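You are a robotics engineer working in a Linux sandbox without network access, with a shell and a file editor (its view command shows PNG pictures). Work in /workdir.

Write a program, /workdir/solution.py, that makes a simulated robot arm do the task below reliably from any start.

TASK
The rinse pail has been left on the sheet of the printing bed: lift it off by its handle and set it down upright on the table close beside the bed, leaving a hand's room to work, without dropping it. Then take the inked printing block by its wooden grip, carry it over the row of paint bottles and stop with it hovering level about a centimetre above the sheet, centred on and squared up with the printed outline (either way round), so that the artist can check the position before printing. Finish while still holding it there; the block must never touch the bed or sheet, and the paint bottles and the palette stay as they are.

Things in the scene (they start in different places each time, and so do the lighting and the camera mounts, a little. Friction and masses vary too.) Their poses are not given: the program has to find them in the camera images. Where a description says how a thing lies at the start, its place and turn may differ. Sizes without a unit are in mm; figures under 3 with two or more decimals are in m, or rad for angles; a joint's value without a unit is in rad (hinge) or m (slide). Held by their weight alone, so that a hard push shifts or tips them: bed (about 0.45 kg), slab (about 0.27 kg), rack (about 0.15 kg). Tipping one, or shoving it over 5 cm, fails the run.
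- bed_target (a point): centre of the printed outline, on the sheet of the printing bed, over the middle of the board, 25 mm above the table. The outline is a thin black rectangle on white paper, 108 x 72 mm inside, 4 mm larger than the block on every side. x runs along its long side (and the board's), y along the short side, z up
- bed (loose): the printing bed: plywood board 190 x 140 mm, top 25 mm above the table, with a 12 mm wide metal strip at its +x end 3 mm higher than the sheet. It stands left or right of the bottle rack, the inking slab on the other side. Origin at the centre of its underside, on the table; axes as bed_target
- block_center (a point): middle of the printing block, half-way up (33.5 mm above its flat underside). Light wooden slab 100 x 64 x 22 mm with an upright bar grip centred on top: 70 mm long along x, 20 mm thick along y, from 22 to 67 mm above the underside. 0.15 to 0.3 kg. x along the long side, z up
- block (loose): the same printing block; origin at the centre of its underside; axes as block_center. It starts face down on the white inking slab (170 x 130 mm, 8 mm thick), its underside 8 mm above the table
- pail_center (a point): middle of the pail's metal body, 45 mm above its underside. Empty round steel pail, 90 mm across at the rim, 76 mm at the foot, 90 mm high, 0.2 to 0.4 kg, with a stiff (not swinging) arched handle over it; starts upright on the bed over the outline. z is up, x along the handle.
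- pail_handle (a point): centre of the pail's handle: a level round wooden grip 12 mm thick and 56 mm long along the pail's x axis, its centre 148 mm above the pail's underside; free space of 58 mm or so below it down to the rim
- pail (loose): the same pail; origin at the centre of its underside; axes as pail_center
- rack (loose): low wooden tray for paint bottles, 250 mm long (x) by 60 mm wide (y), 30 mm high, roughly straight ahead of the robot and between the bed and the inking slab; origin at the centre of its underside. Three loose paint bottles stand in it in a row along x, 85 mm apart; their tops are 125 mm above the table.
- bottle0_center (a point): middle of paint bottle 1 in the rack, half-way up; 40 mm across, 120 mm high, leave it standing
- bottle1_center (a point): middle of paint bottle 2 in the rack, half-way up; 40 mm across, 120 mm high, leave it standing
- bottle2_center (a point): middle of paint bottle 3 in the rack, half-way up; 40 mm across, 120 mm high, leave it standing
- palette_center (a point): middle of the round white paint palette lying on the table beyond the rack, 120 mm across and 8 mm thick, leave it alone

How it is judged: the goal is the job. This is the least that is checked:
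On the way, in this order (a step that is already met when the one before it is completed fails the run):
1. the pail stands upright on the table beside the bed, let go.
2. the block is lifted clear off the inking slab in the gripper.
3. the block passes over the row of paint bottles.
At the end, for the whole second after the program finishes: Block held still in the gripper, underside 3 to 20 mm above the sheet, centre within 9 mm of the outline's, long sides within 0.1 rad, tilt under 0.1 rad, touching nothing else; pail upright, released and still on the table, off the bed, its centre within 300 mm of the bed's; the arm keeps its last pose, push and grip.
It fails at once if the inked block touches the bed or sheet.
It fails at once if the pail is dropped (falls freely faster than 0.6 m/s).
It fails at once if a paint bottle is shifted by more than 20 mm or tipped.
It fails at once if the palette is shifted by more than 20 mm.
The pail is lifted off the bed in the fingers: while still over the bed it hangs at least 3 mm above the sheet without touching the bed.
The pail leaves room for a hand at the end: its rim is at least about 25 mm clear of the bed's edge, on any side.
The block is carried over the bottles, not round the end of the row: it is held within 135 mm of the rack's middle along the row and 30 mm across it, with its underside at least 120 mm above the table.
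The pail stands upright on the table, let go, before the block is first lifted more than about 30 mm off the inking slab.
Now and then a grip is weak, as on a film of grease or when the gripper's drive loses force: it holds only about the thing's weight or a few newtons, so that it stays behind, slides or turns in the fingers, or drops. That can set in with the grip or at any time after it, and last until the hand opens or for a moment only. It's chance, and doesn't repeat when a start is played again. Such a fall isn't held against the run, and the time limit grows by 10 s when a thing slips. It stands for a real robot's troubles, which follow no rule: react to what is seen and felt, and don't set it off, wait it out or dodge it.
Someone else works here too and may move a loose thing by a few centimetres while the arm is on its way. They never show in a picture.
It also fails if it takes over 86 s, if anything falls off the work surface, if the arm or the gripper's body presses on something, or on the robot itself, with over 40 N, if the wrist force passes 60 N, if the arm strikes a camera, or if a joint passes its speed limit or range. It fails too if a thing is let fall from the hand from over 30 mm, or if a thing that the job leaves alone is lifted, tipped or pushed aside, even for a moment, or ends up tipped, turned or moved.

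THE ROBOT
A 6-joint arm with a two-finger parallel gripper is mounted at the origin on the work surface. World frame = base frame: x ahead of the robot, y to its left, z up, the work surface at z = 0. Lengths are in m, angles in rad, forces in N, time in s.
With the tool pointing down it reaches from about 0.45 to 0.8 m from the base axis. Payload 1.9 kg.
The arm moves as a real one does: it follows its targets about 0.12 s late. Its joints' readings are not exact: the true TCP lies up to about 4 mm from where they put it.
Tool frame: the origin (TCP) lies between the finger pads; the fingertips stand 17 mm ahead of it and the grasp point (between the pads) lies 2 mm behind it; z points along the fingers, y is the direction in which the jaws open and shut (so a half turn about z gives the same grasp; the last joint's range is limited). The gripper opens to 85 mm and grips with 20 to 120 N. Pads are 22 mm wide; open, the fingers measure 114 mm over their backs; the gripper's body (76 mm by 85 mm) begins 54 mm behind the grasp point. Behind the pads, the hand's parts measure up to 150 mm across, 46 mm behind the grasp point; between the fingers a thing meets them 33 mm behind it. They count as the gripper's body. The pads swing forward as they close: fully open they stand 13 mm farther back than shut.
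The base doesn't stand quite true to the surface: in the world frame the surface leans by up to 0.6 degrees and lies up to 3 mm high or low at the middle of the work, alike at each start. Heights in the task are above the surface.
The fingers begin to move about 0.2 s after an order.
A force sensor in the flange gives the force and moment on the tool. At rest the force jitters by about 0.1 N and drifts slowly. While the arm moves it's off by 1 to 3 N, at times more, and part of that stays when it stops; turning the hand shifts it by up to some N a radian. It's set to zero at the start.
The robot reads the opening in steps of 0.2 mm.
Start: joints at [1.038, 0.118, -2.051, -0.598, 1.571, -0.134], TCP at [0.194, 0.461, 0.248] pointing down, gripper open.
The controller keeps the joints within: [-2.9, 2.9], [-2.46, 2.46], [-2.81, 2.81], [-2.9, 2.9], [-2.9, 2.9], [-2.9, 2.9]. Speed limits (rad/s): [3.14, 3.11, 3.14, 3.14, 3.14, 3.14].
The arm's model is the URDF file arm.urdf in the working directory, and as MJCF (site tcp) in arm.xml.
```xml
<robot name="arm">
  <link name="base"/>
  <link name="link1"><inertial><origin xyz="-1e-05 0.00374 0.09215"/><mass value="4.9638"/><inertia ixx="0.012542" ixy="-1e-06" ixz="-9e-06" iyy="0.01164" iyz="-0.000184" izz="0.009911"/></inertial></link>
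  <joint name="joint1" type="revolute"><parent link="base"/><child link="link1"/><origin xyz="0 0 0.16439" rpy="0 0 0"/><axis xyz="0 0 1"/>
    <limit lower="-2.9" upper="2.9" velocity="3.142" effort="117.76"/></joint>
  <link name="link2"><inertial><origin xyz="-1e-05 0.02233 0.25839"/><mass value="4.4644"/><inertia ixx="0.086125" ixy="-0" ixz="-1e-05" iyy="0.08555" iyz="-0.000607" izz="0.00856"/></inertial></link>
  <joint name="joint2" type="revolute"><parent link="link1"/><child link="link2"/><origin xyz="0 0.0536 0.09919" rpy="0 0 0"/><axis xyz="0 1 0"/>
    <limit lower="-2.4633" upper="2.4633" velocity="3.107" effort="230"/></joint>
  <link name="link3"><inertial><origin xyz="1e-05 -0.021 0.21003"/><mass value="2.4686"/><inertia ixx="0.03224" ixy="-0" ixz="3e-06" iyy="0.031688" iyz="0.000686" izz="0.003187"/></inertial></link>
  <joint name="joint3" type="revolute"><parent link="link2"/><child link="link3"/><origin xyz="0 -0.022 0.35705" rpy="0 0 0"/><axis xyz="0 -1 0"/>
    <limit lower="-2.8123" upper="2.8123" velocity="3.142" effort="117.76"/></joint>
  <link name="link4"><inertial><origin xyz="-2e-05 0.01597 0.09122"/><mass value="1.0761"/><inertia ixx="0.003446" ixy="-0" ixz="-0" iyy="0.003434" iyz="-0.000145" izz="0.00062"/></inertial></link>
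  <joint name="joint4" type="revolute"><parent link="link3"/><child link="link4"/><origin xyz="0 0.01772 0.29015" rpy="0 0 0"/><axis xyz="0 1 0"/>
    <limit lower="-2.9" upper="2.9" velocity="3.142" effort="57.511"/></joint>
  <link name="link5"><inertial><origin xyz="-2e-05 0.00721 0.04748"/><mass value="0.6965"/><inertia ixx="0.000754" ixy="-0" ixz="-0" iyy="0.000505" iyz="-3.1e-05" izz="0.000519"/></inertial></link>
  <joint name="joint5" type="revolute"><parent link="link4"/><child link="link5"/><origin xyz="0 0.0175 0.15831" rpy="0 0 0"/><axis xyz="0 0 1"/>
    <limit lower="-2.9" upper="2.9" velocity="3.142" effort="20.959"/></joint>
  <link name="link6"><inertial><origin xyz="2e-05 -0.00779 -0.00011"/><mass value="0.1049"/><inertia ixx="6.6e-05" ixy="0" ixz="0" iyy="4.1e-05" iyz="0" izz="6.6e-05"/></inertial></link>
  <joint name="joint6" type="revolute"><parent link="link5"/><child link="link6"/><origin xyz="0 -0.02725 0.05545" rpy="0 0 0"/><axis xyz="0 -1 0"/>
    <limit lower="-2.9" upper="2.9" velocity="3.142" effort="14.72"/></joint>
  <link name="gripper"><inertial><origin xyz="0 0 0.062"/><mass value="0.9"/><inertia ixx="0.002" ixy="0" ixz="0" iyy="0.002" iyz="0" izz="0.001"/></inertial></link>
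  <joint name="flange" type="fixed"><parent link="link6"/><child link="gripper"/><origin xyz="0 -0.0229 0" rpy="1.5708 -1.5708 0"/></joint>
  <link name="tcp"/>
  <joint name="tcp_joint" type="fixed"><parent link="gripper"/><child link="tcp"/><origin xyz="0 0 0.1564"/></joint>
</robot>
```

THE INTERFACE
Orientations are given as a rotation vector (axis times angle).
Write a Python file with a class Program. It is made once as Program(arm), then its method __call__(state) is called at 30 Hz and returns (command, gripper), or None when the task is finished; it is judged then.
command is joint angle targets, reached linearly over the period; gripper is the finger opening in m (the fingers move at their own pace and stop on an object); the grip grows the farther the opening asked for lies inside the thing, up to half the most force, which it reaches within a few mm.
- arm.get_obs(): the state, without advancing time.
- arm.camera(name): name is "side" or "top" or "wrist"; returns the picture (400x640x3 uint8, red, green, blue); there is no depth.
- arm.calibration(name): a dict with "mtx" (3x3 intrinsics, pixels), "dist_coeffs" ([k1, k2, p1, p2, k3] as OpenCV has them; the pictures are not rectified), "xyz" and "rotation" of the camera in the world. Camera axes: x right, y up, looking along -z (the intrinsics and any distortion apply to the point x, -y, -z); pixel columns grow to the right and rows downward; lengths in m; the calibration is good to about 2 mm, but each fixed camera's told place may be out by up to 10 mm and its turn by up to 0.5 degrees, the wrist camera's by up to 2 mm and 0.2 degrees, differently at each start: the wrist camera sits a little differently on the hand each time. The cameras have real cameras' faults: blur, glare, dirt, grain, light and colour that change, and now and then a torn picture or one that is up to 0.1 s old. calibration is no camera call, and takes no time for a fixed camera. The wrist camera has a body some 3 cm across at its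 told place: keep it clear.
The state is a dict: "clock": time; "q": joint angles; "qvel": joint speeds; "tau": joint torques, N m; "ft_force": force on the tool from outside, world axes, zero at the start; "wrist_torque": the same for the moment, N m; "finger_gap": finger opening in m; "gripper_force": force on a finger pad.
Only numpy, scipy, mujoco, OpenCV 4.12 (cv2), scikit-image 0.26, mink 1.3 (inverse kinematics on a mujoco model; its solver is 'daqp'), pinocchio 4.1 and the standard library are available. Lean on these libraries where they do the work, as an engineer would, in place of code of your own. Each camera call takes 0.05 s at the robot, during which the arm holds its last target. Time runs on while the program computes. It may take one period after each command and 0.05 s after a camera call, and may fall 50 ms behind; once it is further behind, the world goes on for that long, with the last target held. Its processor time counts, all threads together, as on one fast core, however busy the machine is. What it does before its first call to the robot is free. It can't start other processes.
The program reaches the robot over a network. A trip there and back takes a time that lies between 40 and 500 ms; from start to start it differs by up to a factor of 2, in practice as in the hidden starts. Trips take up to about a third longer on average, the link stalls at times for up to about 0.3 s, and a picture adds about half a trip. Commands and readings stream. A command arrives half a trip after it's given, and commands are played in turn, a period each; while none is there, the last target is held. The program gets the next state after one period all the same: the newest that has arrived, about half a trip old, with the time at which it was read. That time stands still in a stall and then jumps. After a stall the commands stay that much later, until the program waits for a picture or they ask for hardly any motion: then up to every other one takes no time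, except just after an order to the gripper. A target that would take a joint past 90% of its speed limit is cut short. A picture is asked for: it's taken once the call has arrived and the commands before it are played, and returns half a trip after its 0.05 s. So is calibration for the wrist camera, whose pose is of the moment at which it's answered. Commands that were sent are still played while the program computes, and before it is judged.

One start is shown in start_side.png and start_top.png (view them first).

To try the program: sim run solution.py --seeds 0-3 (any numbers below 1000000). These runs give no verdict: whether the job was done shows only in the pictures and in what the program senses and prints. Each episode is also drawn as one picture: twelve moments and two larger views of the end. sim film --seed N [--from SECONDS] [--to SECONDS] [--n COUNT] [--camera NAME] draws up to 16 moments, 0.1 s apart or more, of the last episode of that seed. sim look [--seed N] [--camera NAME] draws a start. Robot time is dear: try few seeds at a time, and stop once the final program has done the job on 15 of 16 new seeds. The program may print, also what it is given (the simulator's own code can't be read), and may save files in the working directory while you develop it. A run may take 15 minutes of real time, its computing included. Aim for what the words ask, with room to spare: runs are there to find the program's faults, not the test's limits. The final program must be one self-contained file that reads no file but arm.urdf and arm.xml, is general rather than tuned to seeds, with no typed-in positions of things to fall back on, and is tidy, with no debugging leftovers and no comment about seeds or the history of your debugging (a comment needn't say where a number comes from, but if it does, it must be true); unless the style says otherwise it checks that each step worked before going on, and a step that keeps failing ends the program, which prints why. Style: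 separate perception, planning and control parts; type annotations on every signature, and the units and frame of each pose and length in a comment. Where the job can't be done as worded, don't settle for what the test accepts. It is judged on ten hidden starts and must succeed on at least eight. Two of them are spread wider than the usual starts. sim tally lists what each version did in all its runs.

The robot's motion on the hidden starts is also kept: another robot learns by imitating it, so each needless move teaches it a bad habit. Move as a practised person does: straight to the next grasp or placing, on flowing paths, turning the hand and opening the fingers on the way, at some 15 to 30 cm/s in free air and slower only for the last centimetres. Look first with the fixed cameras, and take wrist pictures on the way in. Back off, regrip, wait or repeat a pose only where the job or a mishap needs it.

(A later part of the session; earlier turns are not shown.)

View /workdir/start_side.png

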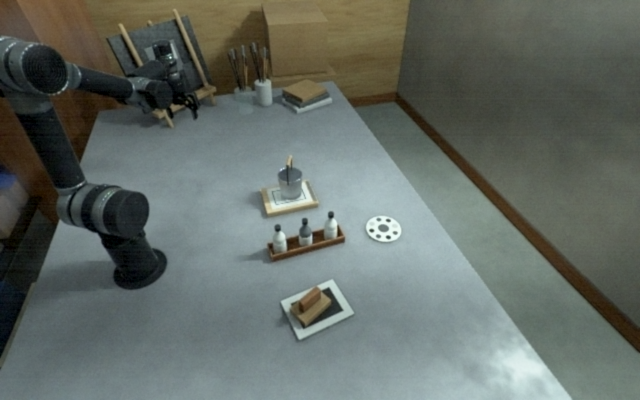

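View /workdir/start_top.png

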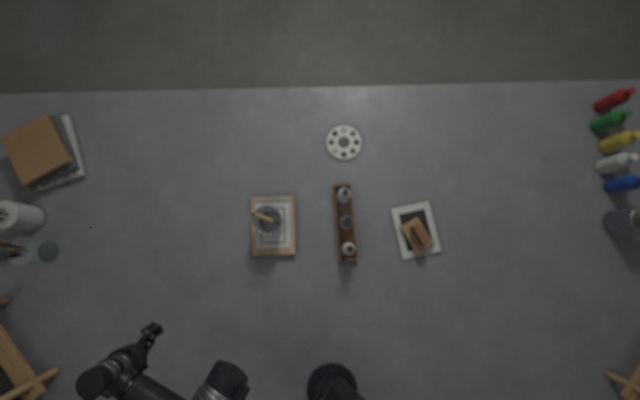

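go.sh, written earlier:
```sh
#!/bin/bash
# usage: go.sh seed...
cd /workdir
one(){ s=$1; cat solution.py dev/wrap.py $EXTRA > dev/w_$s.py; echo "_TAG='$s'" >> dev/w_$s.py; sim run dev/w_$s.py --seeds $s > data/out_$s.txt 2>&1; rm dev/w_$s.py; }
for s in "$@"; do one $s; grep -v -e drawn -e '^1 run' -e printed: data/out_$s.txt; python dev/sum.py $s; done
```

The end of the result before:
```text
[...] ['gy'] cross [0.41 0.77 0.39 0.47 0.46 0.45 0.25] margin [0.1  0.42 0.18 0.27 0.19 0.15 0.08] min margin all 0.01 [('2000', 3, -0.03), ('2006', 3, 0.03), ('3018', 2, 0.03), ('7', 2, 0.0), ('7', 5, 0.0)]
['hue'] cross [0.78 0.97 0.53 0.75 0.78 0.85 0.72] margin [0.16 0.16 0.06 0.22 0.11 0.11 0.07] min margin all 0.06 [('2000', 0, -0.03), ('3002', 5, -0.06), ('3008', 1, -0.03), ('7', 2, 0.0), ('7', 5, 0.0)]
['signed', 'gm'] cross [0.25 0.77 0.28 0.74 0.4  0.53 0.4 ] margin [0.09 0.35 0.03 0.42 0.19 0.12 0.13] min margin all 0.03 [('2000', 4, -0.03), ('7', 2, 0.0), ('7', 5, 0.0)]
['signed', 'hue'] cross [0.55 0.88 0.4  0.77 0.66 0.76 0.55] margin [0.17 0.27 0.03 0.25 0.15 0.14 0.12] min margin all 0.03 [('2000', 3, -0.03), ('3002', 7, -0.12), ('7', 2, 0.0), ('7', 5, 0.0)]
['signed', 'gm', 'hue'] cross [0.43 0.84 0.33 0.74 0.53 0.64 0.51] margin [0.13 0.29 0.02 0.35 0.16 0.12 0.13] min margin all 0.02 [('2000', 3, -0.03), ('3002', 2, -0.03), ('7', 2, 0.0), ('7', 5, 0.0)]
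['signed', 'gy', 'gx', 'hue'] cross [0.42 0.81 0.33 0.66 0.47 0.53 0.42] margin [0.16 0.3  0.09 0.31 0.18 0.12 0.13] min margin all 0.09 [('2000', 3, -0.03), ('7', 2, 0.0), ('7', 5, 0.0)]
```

```bash
cd /workdir && cat -n solution.py | sed -n 1,480p
```

```bash
cd /workdir && cat -n solution.py | sed -n '481,$p'
```

```bash
cd /workdir && cat dev/gw2.py dev/ed.py dev/go.sh dev/ends.py; ls data dev
```

```text
     1	"""Lift the rinse pail off the printing bed, then hover the inked block over the outline.
     2	
     3	Parts: geometry, perception, planning, control, and the task that ties them together.
     4	
     5	Units are m, rad, N and s throughout. A pose is a 4x4 matrix; it is in the world (robot base)
     6	frame unless its comment names another. A thing's own frame has its origin at the centre of its
     7	underside, x along its long side (the pail: along its handle) and z up. The tool frame has z
     8	along the fingers and y along the jaws' travel.
     9	"""
    10	from __future__ import annotations
    11	
    12	from dataclasses import dataclass
    13	from itertools import combinations, islice, product
    14	from typing import Any, Callable, Generator, Iterator, Sequence
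    15	
    16	import cv2
    17	import mink
    18	import mujoco
    19	import numpy as np
    20	from scipy.ndimage import gaussian_filter1d
    21	from scipy.spatial.transform import Rotation
    22	
    23	cv2.setNumThreads(1)
    24	
    25	Array = np.ndarray
    26	Command = tuple[Array, float]           # joint targets (rad), finger opening (m)
    27	Steps = Generator[Command, None, Any]   # a routine that yields one command per period
    28	
    29	# Sizes of things, m, each in its own frame.
    30	BED_SIZE = (0.190, 0.140)
    31	BED_HEIGHT = 0.025
    32	SHEET_SIZE = (0.150, 0.115)
    33	STRIP_SIZE, STRIP_X, STRIP_RISE = (0.012, 0.120), 0.086, 0.003
    34	OUTLINE_SIZE, OUTLINE_WIDTH = (0.108, 0.072), 0.003
    35	SLAB_HEIGHT = 0.008
    36	BLOCK_SIZE, BLOCK_HEIGHT = (0.100, 0.064), 0.022
    37	GRIP_SIZE, GRIP_TOP = (0.070, 0.020), 0.067
    38	BEVEL, GRIP_ROUNDING = 0.0005, 0.005
    39	RIM_RADIUS, RIM_WALL, RIM_HEIGHT, FOOT_RADIUS = 0.045, 0.0013, 0.090, 0.038
    40	HANDLE_SIZE, HANDLE_HEIGHT = (0.056, 0.012), 0.148
    41	RACK_SIZE, RACK_HEIGHT = (0.250, 0.060), 0.030
    42	BOTTLE_RADIUS, BOTTLE_PITCH, BOTTLE_TOP = 0.020, 0.085, 0.125
    43	
    44	
    45	class TaskFailed(Exception):
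    46	    """A step kept failing; the message says why."""
    47	
    48	
    49	# ---------------------------------------------------------------------------- geometry
    50	
    51	FLIP = np.diag([1.0, -1.0, -1.0, 1.0])  # half a turn about x: z up becomes z down
    52	
    53	
    54	def rigid(rotvec: Sequence[float], position: Sequence[float]) -> Array:
    55	    """Pose from a rotation vector (rad) and a position (m)."""
    56	    pose = np.eye(4)
    57	    pose[:3, :3] = cv2.Rodrigues(np.asarray(rotvec, float))[0]
    58	    pose[:3, 3] = position
    59	    return pose
    60	
    61	
    62	def level(x: float = 0.0, y: float = 0.0, z: float = 0.0, yaw: float = 0.0) -> Array:
    63	    """Pose at x, y, z (m), turned by yaw (rad) about z."""
    64	    return rigid((0.0, 0.0, yaw), (x, y, z))
    65	
    66	
    67	def raised(pose: Array, rise: float) -> Array:
    68	    """The pose moved up the world's z by rise (m)."""
    69	    return level(z=rise) @ pose
    70	
    71	
    72	def apply(pose: Array, points: Array) -> Array:
    73	    """Points (..., 3), m, taken from the pose's own frame to its parent frame."""
    74	    return points @ pose[:3, :3].T + pose[:3, 3]
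    75	
    76	
    77	def yaw_of(pose: Array) -> float:
    78	    """Heading (rad) of the pose's x axis."""
    79	    return float(np.arctan2(pose[1, 0], pose[0, 0]))
    80	
    81	
    82	def azimuth_of(pose: Array) -> float:
    83	    """Bearing (rad) of the pose's origin from the robot's base."""
    84	    return float(np.arctan2(pose[1, 3], pose[0, 3]))
    85	
    86	
    87	def tilt_of(pose: Array) -> float:
    88	    """Angle (rad) between the pose's z axis and its parent's."""
    89	    return float(np.arccos(np.clip(pose[2, 2], -1.0, 1.0)))
    90	
    91	
    92	def apart(a: Array, b: Array) -> float:
    93	    """Horizontal distance (m) between two poses."""
    94	    return float(np.linalg.norm(a[:2, 3] - b[:2, 3]))
    95	
    96	
    97	def beside_row(rack: Array, pose: Array) -> float:
    98	    """Signed distance (m) of a pose from the line of the bottles, along the rack's y."""
    99	    return float(apply(np.linalg.inv(rack), pose[:3, 3])[1])
   100	
   101	
   102	def wrap(angle: float, period: float = 2 * np.pi) -> float:
   103	    """The angle (rad) brought within half a period of zero."""
   104	    return (angle + period / 2) % period - period / 2
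   105	
   106	
   107	def unit(vectors: Array) -> Array:
   108	    return vectors / (np.linalg.norm(vectors, axis=-1, keepdims=True) + 1e-12)
   109	
   110	
   111	def box(size: Sequence[float], bottom: float, top: float, y: float = 0.0) -> Array:
   112	    """The 8 corners (m) of a box, size[0] long in x and size[1] in y, centred on (0, y)."""
   113	    return np.array(list(product((-size[0] / 2, size[0] / 2),
   114	                                 (y - size[1] / 2, y + size[1] / 2), (bottom, top))))
   115	
   116	
   117	def circle(radius: float, z: float, count: int) -> Array:
   118	    """Points (m) on a level circle about the z axis."""
   119	    angles = np.linspace(0, 2 * np.pi, count, endpoint=False)
   120	    return np.c_[radius * np.cos(angles), radius * np.sin(angles), np.full(count, z)]
   121	
   122	
   123	# ---------------------------------------------------------------------------- perception
   124	# Everything that matters is partly wood, which is warmer in colour than the table. A thing is
   125	# first found by correlating its plan with the picture's warmth; in wrist pictures its pose is
   126	# then fitted to its edges.
   127	
   128	class View:
   129	    """A picture with its camera's pose (z along the line of sight, y down the picture)."""
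   130	
   131	    def __init__(self, image: Array, calibration: dict[str, Array], pose: Array) -> None:
   132	        self.pose = pose
   133	        self.world_to_camera = np.linalg.inv(pose)
   134	        self.focal = np.diag(calibration["mtx"])[:2]    # px
   135	        self.centre = calibration["mtx"][:2, 2]         # px
   136	        self.radial = calibration["dist_coeffs"][[0, 1, 4]]
   137	        colour = cv2.GaussianBlur(image.astype(np.float32), (0, 0), 0.8) + 10.0
   138	        table = np.median(colour[::8, ::8], axis=(0, 1))
   139	        self.colour = colour * (table.mean() / table)  # the table made neutral
   140	        lifted = self.colour + table.mean()  # so that a faint glow on black does not count as warm
   141	        self.warmth = 2 * cv2.log(lifted[..., 0] / lifted[..., 2])
   142	        self.clear = np.ones(image.shape[:2], np.float32)  # 0 where something is in the way
   143	
   144	    def project(self, points: Array) -> Array:
   145	        """Pixels (..., 2) of world points (..., 3), m."""
   146	        local = apply(self.world_to_camera, points)
   147	        flat = local[..., :2] / np.maximum(local[..., 2:], 1e-3)
   148	        r2 = np.minimum((flat ** 2).sum(-1, keepdims=True), 1.5)
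   149	        k1, k2, k3 = self.radial
   150	        return flat * (1 + r2 * (k1 + r2 * (k2 + r2 * k3))) * self.focal + self.centre
   151	
   152	    def hide(self, pose: Array, hulls: Sequence[Array]) -> None:
   153	        """Ignore what lies behind convex bodies (corner points in the pose's frame, m)."""
   154	        for hull in hulls:
   155	            outline = cv2.convexHull(np.round(self.project(apply(pose, hull))).astype(np.int32))
   156	            cv2.fillConvexPoly(self.clear, outline, 0.0)
   157	            cv2.polylines(self.clear, [outline], True, 0.0, 7)
   158	
   159	
   160	def sample(image: Array, pixels: Array) -> Array:
   161	    """The image's values at pixels (rows, columns, 2); zero outside it."""
   162	    return cv2.remap(image, pixels.astype(np.float32), None, cv2.INTER_LINEAR)
   163	
   164	
   165	def camera_pose(calibration: dict[str, Array]) -> Array:
   166	    """A calibration's camera pose, with the axes that View uses."""
   167	    return rigid(calibration["rotation"], calibration["xyz"]) @ FLIP
   168	
   169	
   170	def hand_hulls(gap: float) -> list[Array]:
   171	    """Pads, links and body of the hand at a finger gap (m), as boxes in the tool frame."""
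   172	    back = 0.013 * (gap / 0.085) ** 2  # m by which the pads stand back
   173	    hulls = [box((0.028, 0.085), -0.070, -0.066)]
   174	    for side in (-1, 1):
   175	        hulls.append(box((0.022, 0.008), -0.022, 0.017 - back, side * (gap / 2 + 0.004)))
   176	        hulls.append(box((0.026, 0.016), -0.030, -0.008 - back, side * (gap / 2 + 0.008)))
   177	        hulls.append(box((0.026, 0.060), -0.070, -0.034, side * (gap / 2 + 0.022)))
   178	    return hulls
   179	
   180	
   181	# Convex parts as corner points, m, in the thing's own frame.
   182	BLOCK_HULLS = [box(BLOCK_SIZE, 0.0, BLOCK_HEIGHT), box(GRIP_SIZE, BLOCK_HEIGHT, GRIP_TOP)]
   183	PAIL_HULLS = [np.r_[circle(FOOT_RADIUS, 0.0, 16), circle(RIM_RADIUS, RIM_HEIGHT, 16)],
   184	              box(HANDLE_SIZE, HANDLE_HEIGHT - 0.006, HANDLE_HEIGHT + 0.006)]
   185	
   186	
   187	def within(x: Array, y: Array, size: Sequence[float], margin: float = 0.0) -> Array:
   188	    """Whether x, y (m) lie in a centred rectangle grown by margin (m)."""
   189	    return (abs(x) < size[0] / 2 + margin) & (abs(y) < size[1] / 2 + margin)
   190	
   191	
   192	# The *_wood functions tell where a thing's plan shows wood, at x, y (m) in its own frame.
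   193	
   194	def rack_wood(x: Array, y: Array) -> Array:
   195	    to_bottle = np.hypot(np.minimum(abs(x), abs(abs(x) - BOTTLE_PITCH)), y)
   196	    return within(x, y, RACK_SIZE) & (to_bottle > BOTTLE_RADIUS)
   197	
   198	
   199	def bed_wood(x: Array, y: Array) -> Array:
   200	    return within(x, y, BED_SIZE) & ~within(x, y, SHEET_SIZE) & ~within(x - STRIP_X, y, STRIP_SIZE)
   201	
   202	
   203	def block_wood(x: Array, y: Array) -> Array:
   204	    return within(x, y, BLOCK_SIZE)
   205	
   206	
   207	def handle_wood(x: Array, y: Array) -> Array:
   208	    return within(x, y, HANDLE_SIZE)
   209	
   210	
   211	# Kinds of edge, by what is expected on their inner side.
   212	WOOD, DARK, ANY = range(3)
   213	
   214	
   215	def line_edges(start: Array, end: Array, outward: Array, kind: int) -> Array:
   216	    """Edge samples along a line. A row is: point (m, own frame), tangent, outward direction, kind."""
   217	    count = max(int(np.linalg.norm(end - start) / 0.004), 2)
   218	    points = np.linspace(start, end, count + 2)[1:-1]
   219	    return np.c_[points, np.tile([*unit(end - start), *unit(outward), kind], (count, 1))]
   220	
   221	
   222	def rectangle_edges(size: Sequence[float], centre: Sequence[float], sense: int, kind: int) -> Array:
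   223	    """Edge samples round a level rectangle (m, own frame); with sense -1 their inner side is its outside."""
   224	    corners = np.array([[1, 1, 0], [-1, 1, 0], [-1, -1, 0], [1, -1, 0]]) * [*size, 0] / 2
   225	    return np.vstack([line_edges(a + centre, b + centre, sense * (a + b), kind)
   226	                      for a, b in zip(corners, np.roll(corners, -1, axis=0))])
   227	
   228	
   229	def silhouette_edges(corners: Array, rounding: float, eye: Array, kind: int) -> Array:
   230	    """Edge samples on the silhouette of a box with rounded edges (m) as seen from eye (m, its frame)."""
   231	    centre, rows = corners.mean(0), []
   232	    for a, b in combinations(corners - rounding * np.sign(corners - centre), 2):
   233	        across = np.flatnonzero(a == b)
   234	        if len(across) == 2:
   235	            diagonal = np.where(a == b, np.sign(a - centre), 0.0)
   236	            faces_seen = (diagonal * (eye - a))[across] > 0
   237	            if faces_seen.sum() == 1:
   238	                outward = unit(np.cross(b - a, eye - a))
   239	                outward *= np.sign(outward @ diagonal)
   240	                rows.append(line_edges(a + rounding * outward, b + rounding * outward, outward, kind))
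   241	    return np.vstack(rows)
   242	
   243	
   244	def bed_edges(eye: Array) -> Array:
   245	    """The board, sheet, strip and outline as seen from eye (m, bed frame)."""
   246	    top = (0.0, 0.0, BED_HEIGHT)
   247	    return np.vstack([
   248	        silhouette_edges(box(BED_SIZE, 0.0, BED_HEIGHT), BEVEL, eye, WOOD),
   249	        rectangle_edges(SHEET_SIZE, top, -1, WOOD),
   250	        rectangle_edges(STRIP_SIZE, (STRIP_X, 0.0, BED_HEIGHT + STRIP_RISE), -1, WOOD),
   251	        rectangle_edges(OUTLINE_SIZE, top, -1, DARK),
   252	        rectangle_edges(np.add(OUTLINE_SIZE, 2 * OUTLINE_WIDTH), top, 1, DARK)])
   253	
   254	
   255	def block_edges(eye: Array) -> Array:
   256	    """The block and its grip as seen from eye (m, block frame)."""
   257	    top = rectangle_edges(np.subtract(BLOCK_SIZE, BEVEL), (0, 0, BLOCK_HEIGHT), -1, DARK)
   258	    creases = top[((top[:, :3] - eye) * top[:, 6:9]).sum(1) > 0.01]  # where a side face shows
   259	    return np.vstack([silhouette_edges(BLOCK_HULLS[0], BEVEL, eye, WOOD), creases,
   260	                      silhouette_edges(BLOCK_HULLS[1], GRIP_ROUNDING, eye, ANY)])
   261	
   262	
   263	def pail_edges(eye: Array) -> Array:
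   264	    """The rim and the handle as seen from eye (m, pail frame)."""
   265	    centre = np.array([0.0, 0.0, HANDLE_HEIGHT])
   266	    along = np.array([HANDLE_SIZE[0] / 2, 0.0, 0.0])
   267	    across = unit(np.cross(along, eye - centre)) * HANDLE_SIZE[1] / 2
   268	    rim, outward = circle(RIM_RADIUS - RIM_WALL, RIM_HEIGHT, 40), circle(1.0, 0.0, 40)
   269	    rows = [np.c_[rim, np.cross([0, 0, 1], outward), outward, np.full(len(rim), ANY)]]
   270	    for side in (-1, 1):
   271	        flank, end = centre + side * across, centre + side * along
   272	        end[2] -= 0.4 * HANDLE_SIZE[1] * np.sign(side * (eye[0] - end[0]))  # the cap's outermost part
   273	        rows.append(line_edges(flank - along, flank + along, side * across, WOOD))
   274	        rows.append(line_edges(end - across, end + across, side * along, WOOD))
   275	    return np.vstack(rows)
   276	
   277	
   278	@dataclass(frozen=True)
   279	class Thing:
   280	    """How a thing looks. Lengths are in m, in its own frame."""
   281	    size: tuple[float, float]               # extent of its plan
   282	    height: float                           # height of its plan
   283	    wood: Callable[[Array, Array], Array]   # where its plan shows wood
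   284	    cell: float                             # grid pitch at which the plan is searched for
   285	    edges: Callable[[Array], Array] | None  # its edge samples as seen from a point
   286	
   287	
   288	RACK = Thing(RACK_SIZE, RACK_HEIGHT, rack_wood, 0.005, None)
   289	BED = Thing(BED_SIZE, BED_HEIGHT, bed_wood, 0.004, bed_edges)
   290	BLOCK = Thing(BLOCK_SIZE, BLOCK_HEIGHT, block_wood, 0.003, block_edges)
   291	PAIL = Thing(HANDLE_SIZE, HANDLE_HEIGHT, handle_wood, 0.002, pail_edges)
   292	
   293	
   294	@dataclass(frozen=True)
   295	class Sighting:
   296	    pose: Array     # world frame
   297	    score: float    # 0 to 1: correlation of a search, or share of the edges that a fit found
   298	
   299	
   300	def correlate(warmth: Array, clear: Array, wood: Array, window: Array) -> Array:
   301	    """Normalised correlation of a plan with a plan view, over the cells that are not hidden."""
   302	    def summed(image: Array, kernel: Array) -> Array:
   303	        return cv2.matchTemplate(image, kernel, cv2.TM_CCORR)
   304	
   305	    wood, warmth = wood * window, warmth * clear
   306	    cells = np.maximum(summed(clear, window), 1.0)
   307	    sum_wood, sum_warmth = summed(clear, wood), summed(warmth, window)
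   308	    spread_wood = summed(clear, wood * wood) - sum_wood ** 2 / cells
   309	    spread_warmth = summed(warmth * warmth, window) - sum_warmth ** 2 / cells
   310	    common = summed(warmth, wood) - sum_wood * sum_warmth / cells
   311	    score = common / np.sqrt(np.maximum(spread_wood, 1.0) * np.maximum(spread_warmth, 1e-3 * cells))
   312	    return score * np.minimum(sum_wood / wood.sum() / 0.25, 1.0)
   313	
   314	
   315	def roundness(view: View, grid: Array, cell: float, half: int) -> Array:
   316	    """How well the picture's edges follow a pail's rim centred on each point of a level grid (m).
   317	
   318	    cell is the grid's pitch (m); the outer half cells on every side are left out.
   319	    """
   320	    pixels = view.project(grid)
   321	    shade = np.log(sample(view.colour, pixels).mean(2) + 1.0)
   322	    slope = cv2.Sobel(shade, cv2.CV_32F, 0, 1) + 1j * cv2.Sobel(shade, cv2.CV_32F, 1, 0)
   323	    direction = slope ** 2 / (abs(slope) ** 2 + 0.1 ** 2) * sample(view.clear, pixels)
   324	    u, v = np.mgrid[-half:half + 1, -half:half + 1] * cell
   325	    ring = np.exp(-0.5 * ((np.hypot(u, v) - RIM_RADIUS) / cell) ** 2)
   326	    radial = np.exp(2j * np.arctan2(v, u)) * ring / ring.sum()
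   327	    return sum(cv2.matchTemplate(part(direction).astype(np.float32), part(radial).astype(np.float32), cv2.TM_CCORR)
   328	               for part in (np.real, np.imag))
   329	
   330	
   331	def search(views: Sequence[View], thing: Thing, around: Array, reach: Sequence[float],
   332	           turn: float) -> Iterator[Sighting]:
   333	    """Level poses of a thing, best first, within reach (m, along its x and y) and turn (rad) of a level pose.
   334	
   335	    The first view sets the place; further views only vote, as their calibrations disagree a little.
   336	    """
   337	    cell = thing.cell
   338	    margin = 0.014  # m of surroundings that count as part of the plan
   339	    slack = 0.014   # m by which two views may disagree
   340	    half = int(max(np.hypot(*thing.size) / 2 + margin, RIM_RADIUS + 3 * cell) / cell)
   341	    u, v = np.mgrid[-half:half + 1, -half:half + 1] * cell
   342	    nx, ny = (int(r / cell) + half for r in reach)
   343	    x, y = np.mgrid[-nx:nx + 1, -ny:ny + 1] * cell
   344	    grid = apply(around, np.dstack([x, y, np.full_like(x, thing.height)]))
   345	    plans = []
   346	    for view in views:
   347	        pixels = view.project(grid)
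   348	        plans.append((sample(view.warmth, pixels), np.floor(sample(view.clear, pixels) + 0.01)))
   349	    yaws = 0.08 * np.arange(-round(turn / 0.08), round(turn / 0.08) + 1)
   350	    spread = np.ones((2 * int(slack / cell) + 1,) * 2, np.uint8)
   351	    scores = []
   352	    for yaw in yaws:
   353	        along, across = np.cos(yaw) * u + np.sin(yaw) * v, np.cos(yaw) * v - np.sin(yaw) * u
   354	        wood = cv2.GaussianBlur(thing.wood(along, across).astype(np.float32), (0, 0), 0.7)
   355	        window = within(along, across, thing.size, margin).astype(np.float32)
   356	        first, *others = (correlate(*plan, wood, window) for plan in plans)
   357	        scores.append(np.mean([first, *(cv2.dilate(other, spread) for other in others)], axis=0))
   358	    scores = np.array(scores)
   359	    if thing is PAIL:  # the handle alone can be mistaken for the bed's wooden border
   360	        scores = (scores + roundness(views[0], grid + [0, 0, RIM_HEIGHT - thing.height], cell, half)) / 2
   361	    while True:
   362	        k, i, j = np.unravel_index(scores.argmax(), scores.shape)
   363	        pose = around @ level(x[i + half, j + half], y[i + half, j + half], 0.0, yaws[k])
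   364	        yield Sighting(pose, float(scores[k, i, j]))
   365	        scores[:, max(i - 5, 0):i + 6, max(j - 5, 0):j + 6] = -1.0
   366	
   367	
   368	def measure_edges(view: View, edges: Array, pose: Array, radius: int) -> tuple[Array, ...]:
   369	    """Look for each visible edge sample within radius (px) of where the pose puts it.
   370	
   371	    Returns the samples' points (m, own frame), normals in the picture, offsets along them (px),
   372	    and whether an edge was there.
   373	    """
   374	    points = edges[:, :3]
   375	    pixels = view.project(apply(pose, points))
   376	    tangent, outward = (view.project(apply(pose, points + 0.001 * edges[:, k:k + 3])) - pixels
   377	                        for k in (3, 6))
   378	    length = np.linalg.norm(tangent, axis=1)
   379	    tangent = unit(tangent)
   380	    normal = tangent[:, ::-1] * [1, -1]
   381	    normal *= np.sign((normal * outward).sum(1, keepdims=True))
   382	    steps = np.arange(-radius - 2, radius + 3)
   383	    scan = pixels[:, None] + steps[:, None] * normal[:, None]
   384	    colour = sum(sample(view.colour, scan + k * tangent[:, None]) for k in (-1.5, 0, 1.5)) + 1.0
   385	    colour /= colour.mean((1, 2), keepdims=True)
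   386	    change = colour[:, 3:-1] - colour[:, 1:-3]
   387	    warmth = colour[..., 0] - colour[..., 2]
   388	    less_warm = np.clip((warmth[:, :-4] - warmth[:, 4:]) / 0.15, 0, 1)
   389	    kind = edges[:, 9:]
   390	    gate = np.select([kind == WOOD, kind == DARK], [less_warm, change.sum(2) > 0], 1.0)
   391	    response = gate * np.linalg.norm(change, axis=2)
   392	    nearness = np.exp(-0.5 * (steps[2:-2] / radius) ** 2)
   393	    best = (response * nearness)[:, 1:-1].argmax(1) + 1
   394	    before, peak, after = (response[np.arange(len(best)), best + k] for k in (-1, 0, 1))
   395	    fraction = np.clip((after - before) / (2 * np.maximum(2 * peak - before - after, 1e-6)), -1, 1)
   396	    found = (peak > 0.045) & (peak > 0.9 * np.maximum(before, after))
   397	    visible = (sample(view.clear, pixels[:, None])[:, 0] > 0.99) & (length > 0.25 * length.max())
   398	    return tuple(a[visible] for a in (points, normal, best - radius + fraction, found))
   399	
   400	
   401	def fit(view: View, thing: Thing, guess: Array, doubt: Array) -> Sighting:
   402	    """Fit a thing's edges to the picture by robust least squares, from a guessed pose and its doubt."""
   403	    def pose_at(change: Array) -> Array:
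   404	        return guess @ rigid(change[:3] * doubt[:3], change[3:] * doubt[3:])
   405	
   406	    edges = thing.edges(apply(np.linalg.inv(guess), view.pose[:3, 3]))
   407	    change = np.zeros(6)  # in units of doubt
   408	    for radius in (9, 6, 4, 3):  # px
   409	        points, normal, offset, found = measure_edges(view, edges, pose_at(change), radius)
   410	        if found.sum() < 20:
   411	            return Sighting(guess, 0.0)
   412	        pixels = view.project(apply(pose_at(change), points))
   413	        jacobian = np.column_stack([
   414	            ((view.project(apply(pose_at(change + nudge), points)) - pixels) * normal).sum(1) / 0.01
   415	            for nudge in 0.01 * np.eye(6)])
   416	        step = np.zeros(6)
   417	        for _ in range(5):
   418	            weight = 0.3 * found / (1 + ((offset - jacobian @ step) / (radius / 3)) ** 2)
   419	            weighted = jacobian.T * weight
   420	            step = np.linalg.solve(weighted @ jacobian + np.eye(6), weighted @ offset - change)
   421	        change += step
   422	    return Sighting(pose_at(change), float(np.mean(found & (abs(offset - jacobian @ step) < 1.5))))
   423	
   424	
   425	GOOD_FIT, FAIR_FIT = 0.65, 0.5     # shares of the visible edge samples
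   426	FAIR_MATCH = 0.4                   # correlation with a plan
   427	FAIR_GRAIN = 0.22                  # correlation of wood grain, whose look changes as it turns in the light
   428	# How far a guess may be out in the thing's own frame: three turns (rad), three shifts (m).
   429	RESTING_DOUBT = np.array([0.006, 0.006, 0.1, 0.01, 0.01, 0.008])
   430	HELD_DOUBT = np.array([0.005, 0.006, 0.01, 0.005, 0.002, 0.005])
   431	
   432	
   433	def locate(view: View, thing: Thing, expected: Array, heights: Sequence[float] = ()) -> Array | None:
   434	    """Pose of a thing resting within 0.05 m of where it is expected, or else 0.12 m at any of the heights (m)."""
   435	    def matches() -> Iterator[Sighting]:
   436	        yield next(search([view], thing, expected, (0.05, 0.05), 0.32))
   437	        for z in heights or (expected[2, 3],):
   438	            around = level(*expected[:2, 3], z, yaw_of(expected))
   439	            yield from islice(search([view], thing, around, (0.12, 0.12), np.pi / 2), 3)
   440	
   441	    best = Sighting(expected, 0.0)
   442	    for match in matches():
   443	        if match.score < FAIR_MATCH:
   444	            continue
   445	        seen = fit(view, thing, level(*match.pose[:3, 3], yaw_of(match.pose)), RESTING_DOUBT)
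   446	        best = max(best, seen, key=lambda sighting: sighting.score)
   447	        if best.score > GOOD_FIT:
   448	            break
   449	    return best.pose if best.score > FAIR_FIT else None
   450	
   451	
   452	def locate_pail_and_bed(view: View, pail: Array, bed: Array) -> tuple[Array, Array] | None:
   453	    """Poses of the upright pail and of the bed, near the expected ones."""
   454	    seen = locate(view, PAIL, pail, (bed[2, 3], bed[2, 3] + BED_HEIGHT))
   455	    if seen is None:
   456	        return None
   457	    view.hide(seen, PAIL_HULLS)
   458	    seen_bed = locate(view, BED, bed)
   459	    bed = bed if seen_bed is None else seen_bed
   460	    # What the pail stands on gives its height better than its apparent size does.
   461	    on_bed = within(*apply(np.linalg.inv(bed), seen[:3, 3])[:2], BED_SIZE)
   462	    z = bed[2, 3] + BED_HEIGHT * on_bed
   463	    sight = seen[:3, 3] + [0, 0, HANDLE_HEIGHT] - view.pose[:3, 3]
   464	    return level(*(seen[:3, 3] + sight * (z - seen[2, 3]) / sight[2]), yaw_of(seen)), bed
   465	
   466	
   467	def locate_grasped_block(view: View, expected: Array) -> Array | None:
   468	    """Pose of the block just taken in the fingers, or None if it is not where the grasp should put it."""
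   469	    seen = fit(view, BLOCK, expected, HELD_DOUBT)
   470	    rise = seen.pose[2, 3] - expected[2, 3]
   471	    if seen.score < FAIR_FIT or max(apart(seen.pose, expected), abs(rise)) > 0.010:
   472	        return None
   473	    return raised(seen.pose, -0.7 * rise)  # the picture before the grasp tells the height better than this one
   474	
   475	
   476	class GripWatch:
   477	    """Remembers the grain of the held block in one picture, to measure how it later slips in the fingers."""
   478	
   479	    def __init__(self, view: View, block: Array) -> None:
   480	        def patch(x: Array | float, y: Array, z: Array | float) -> Array:
```

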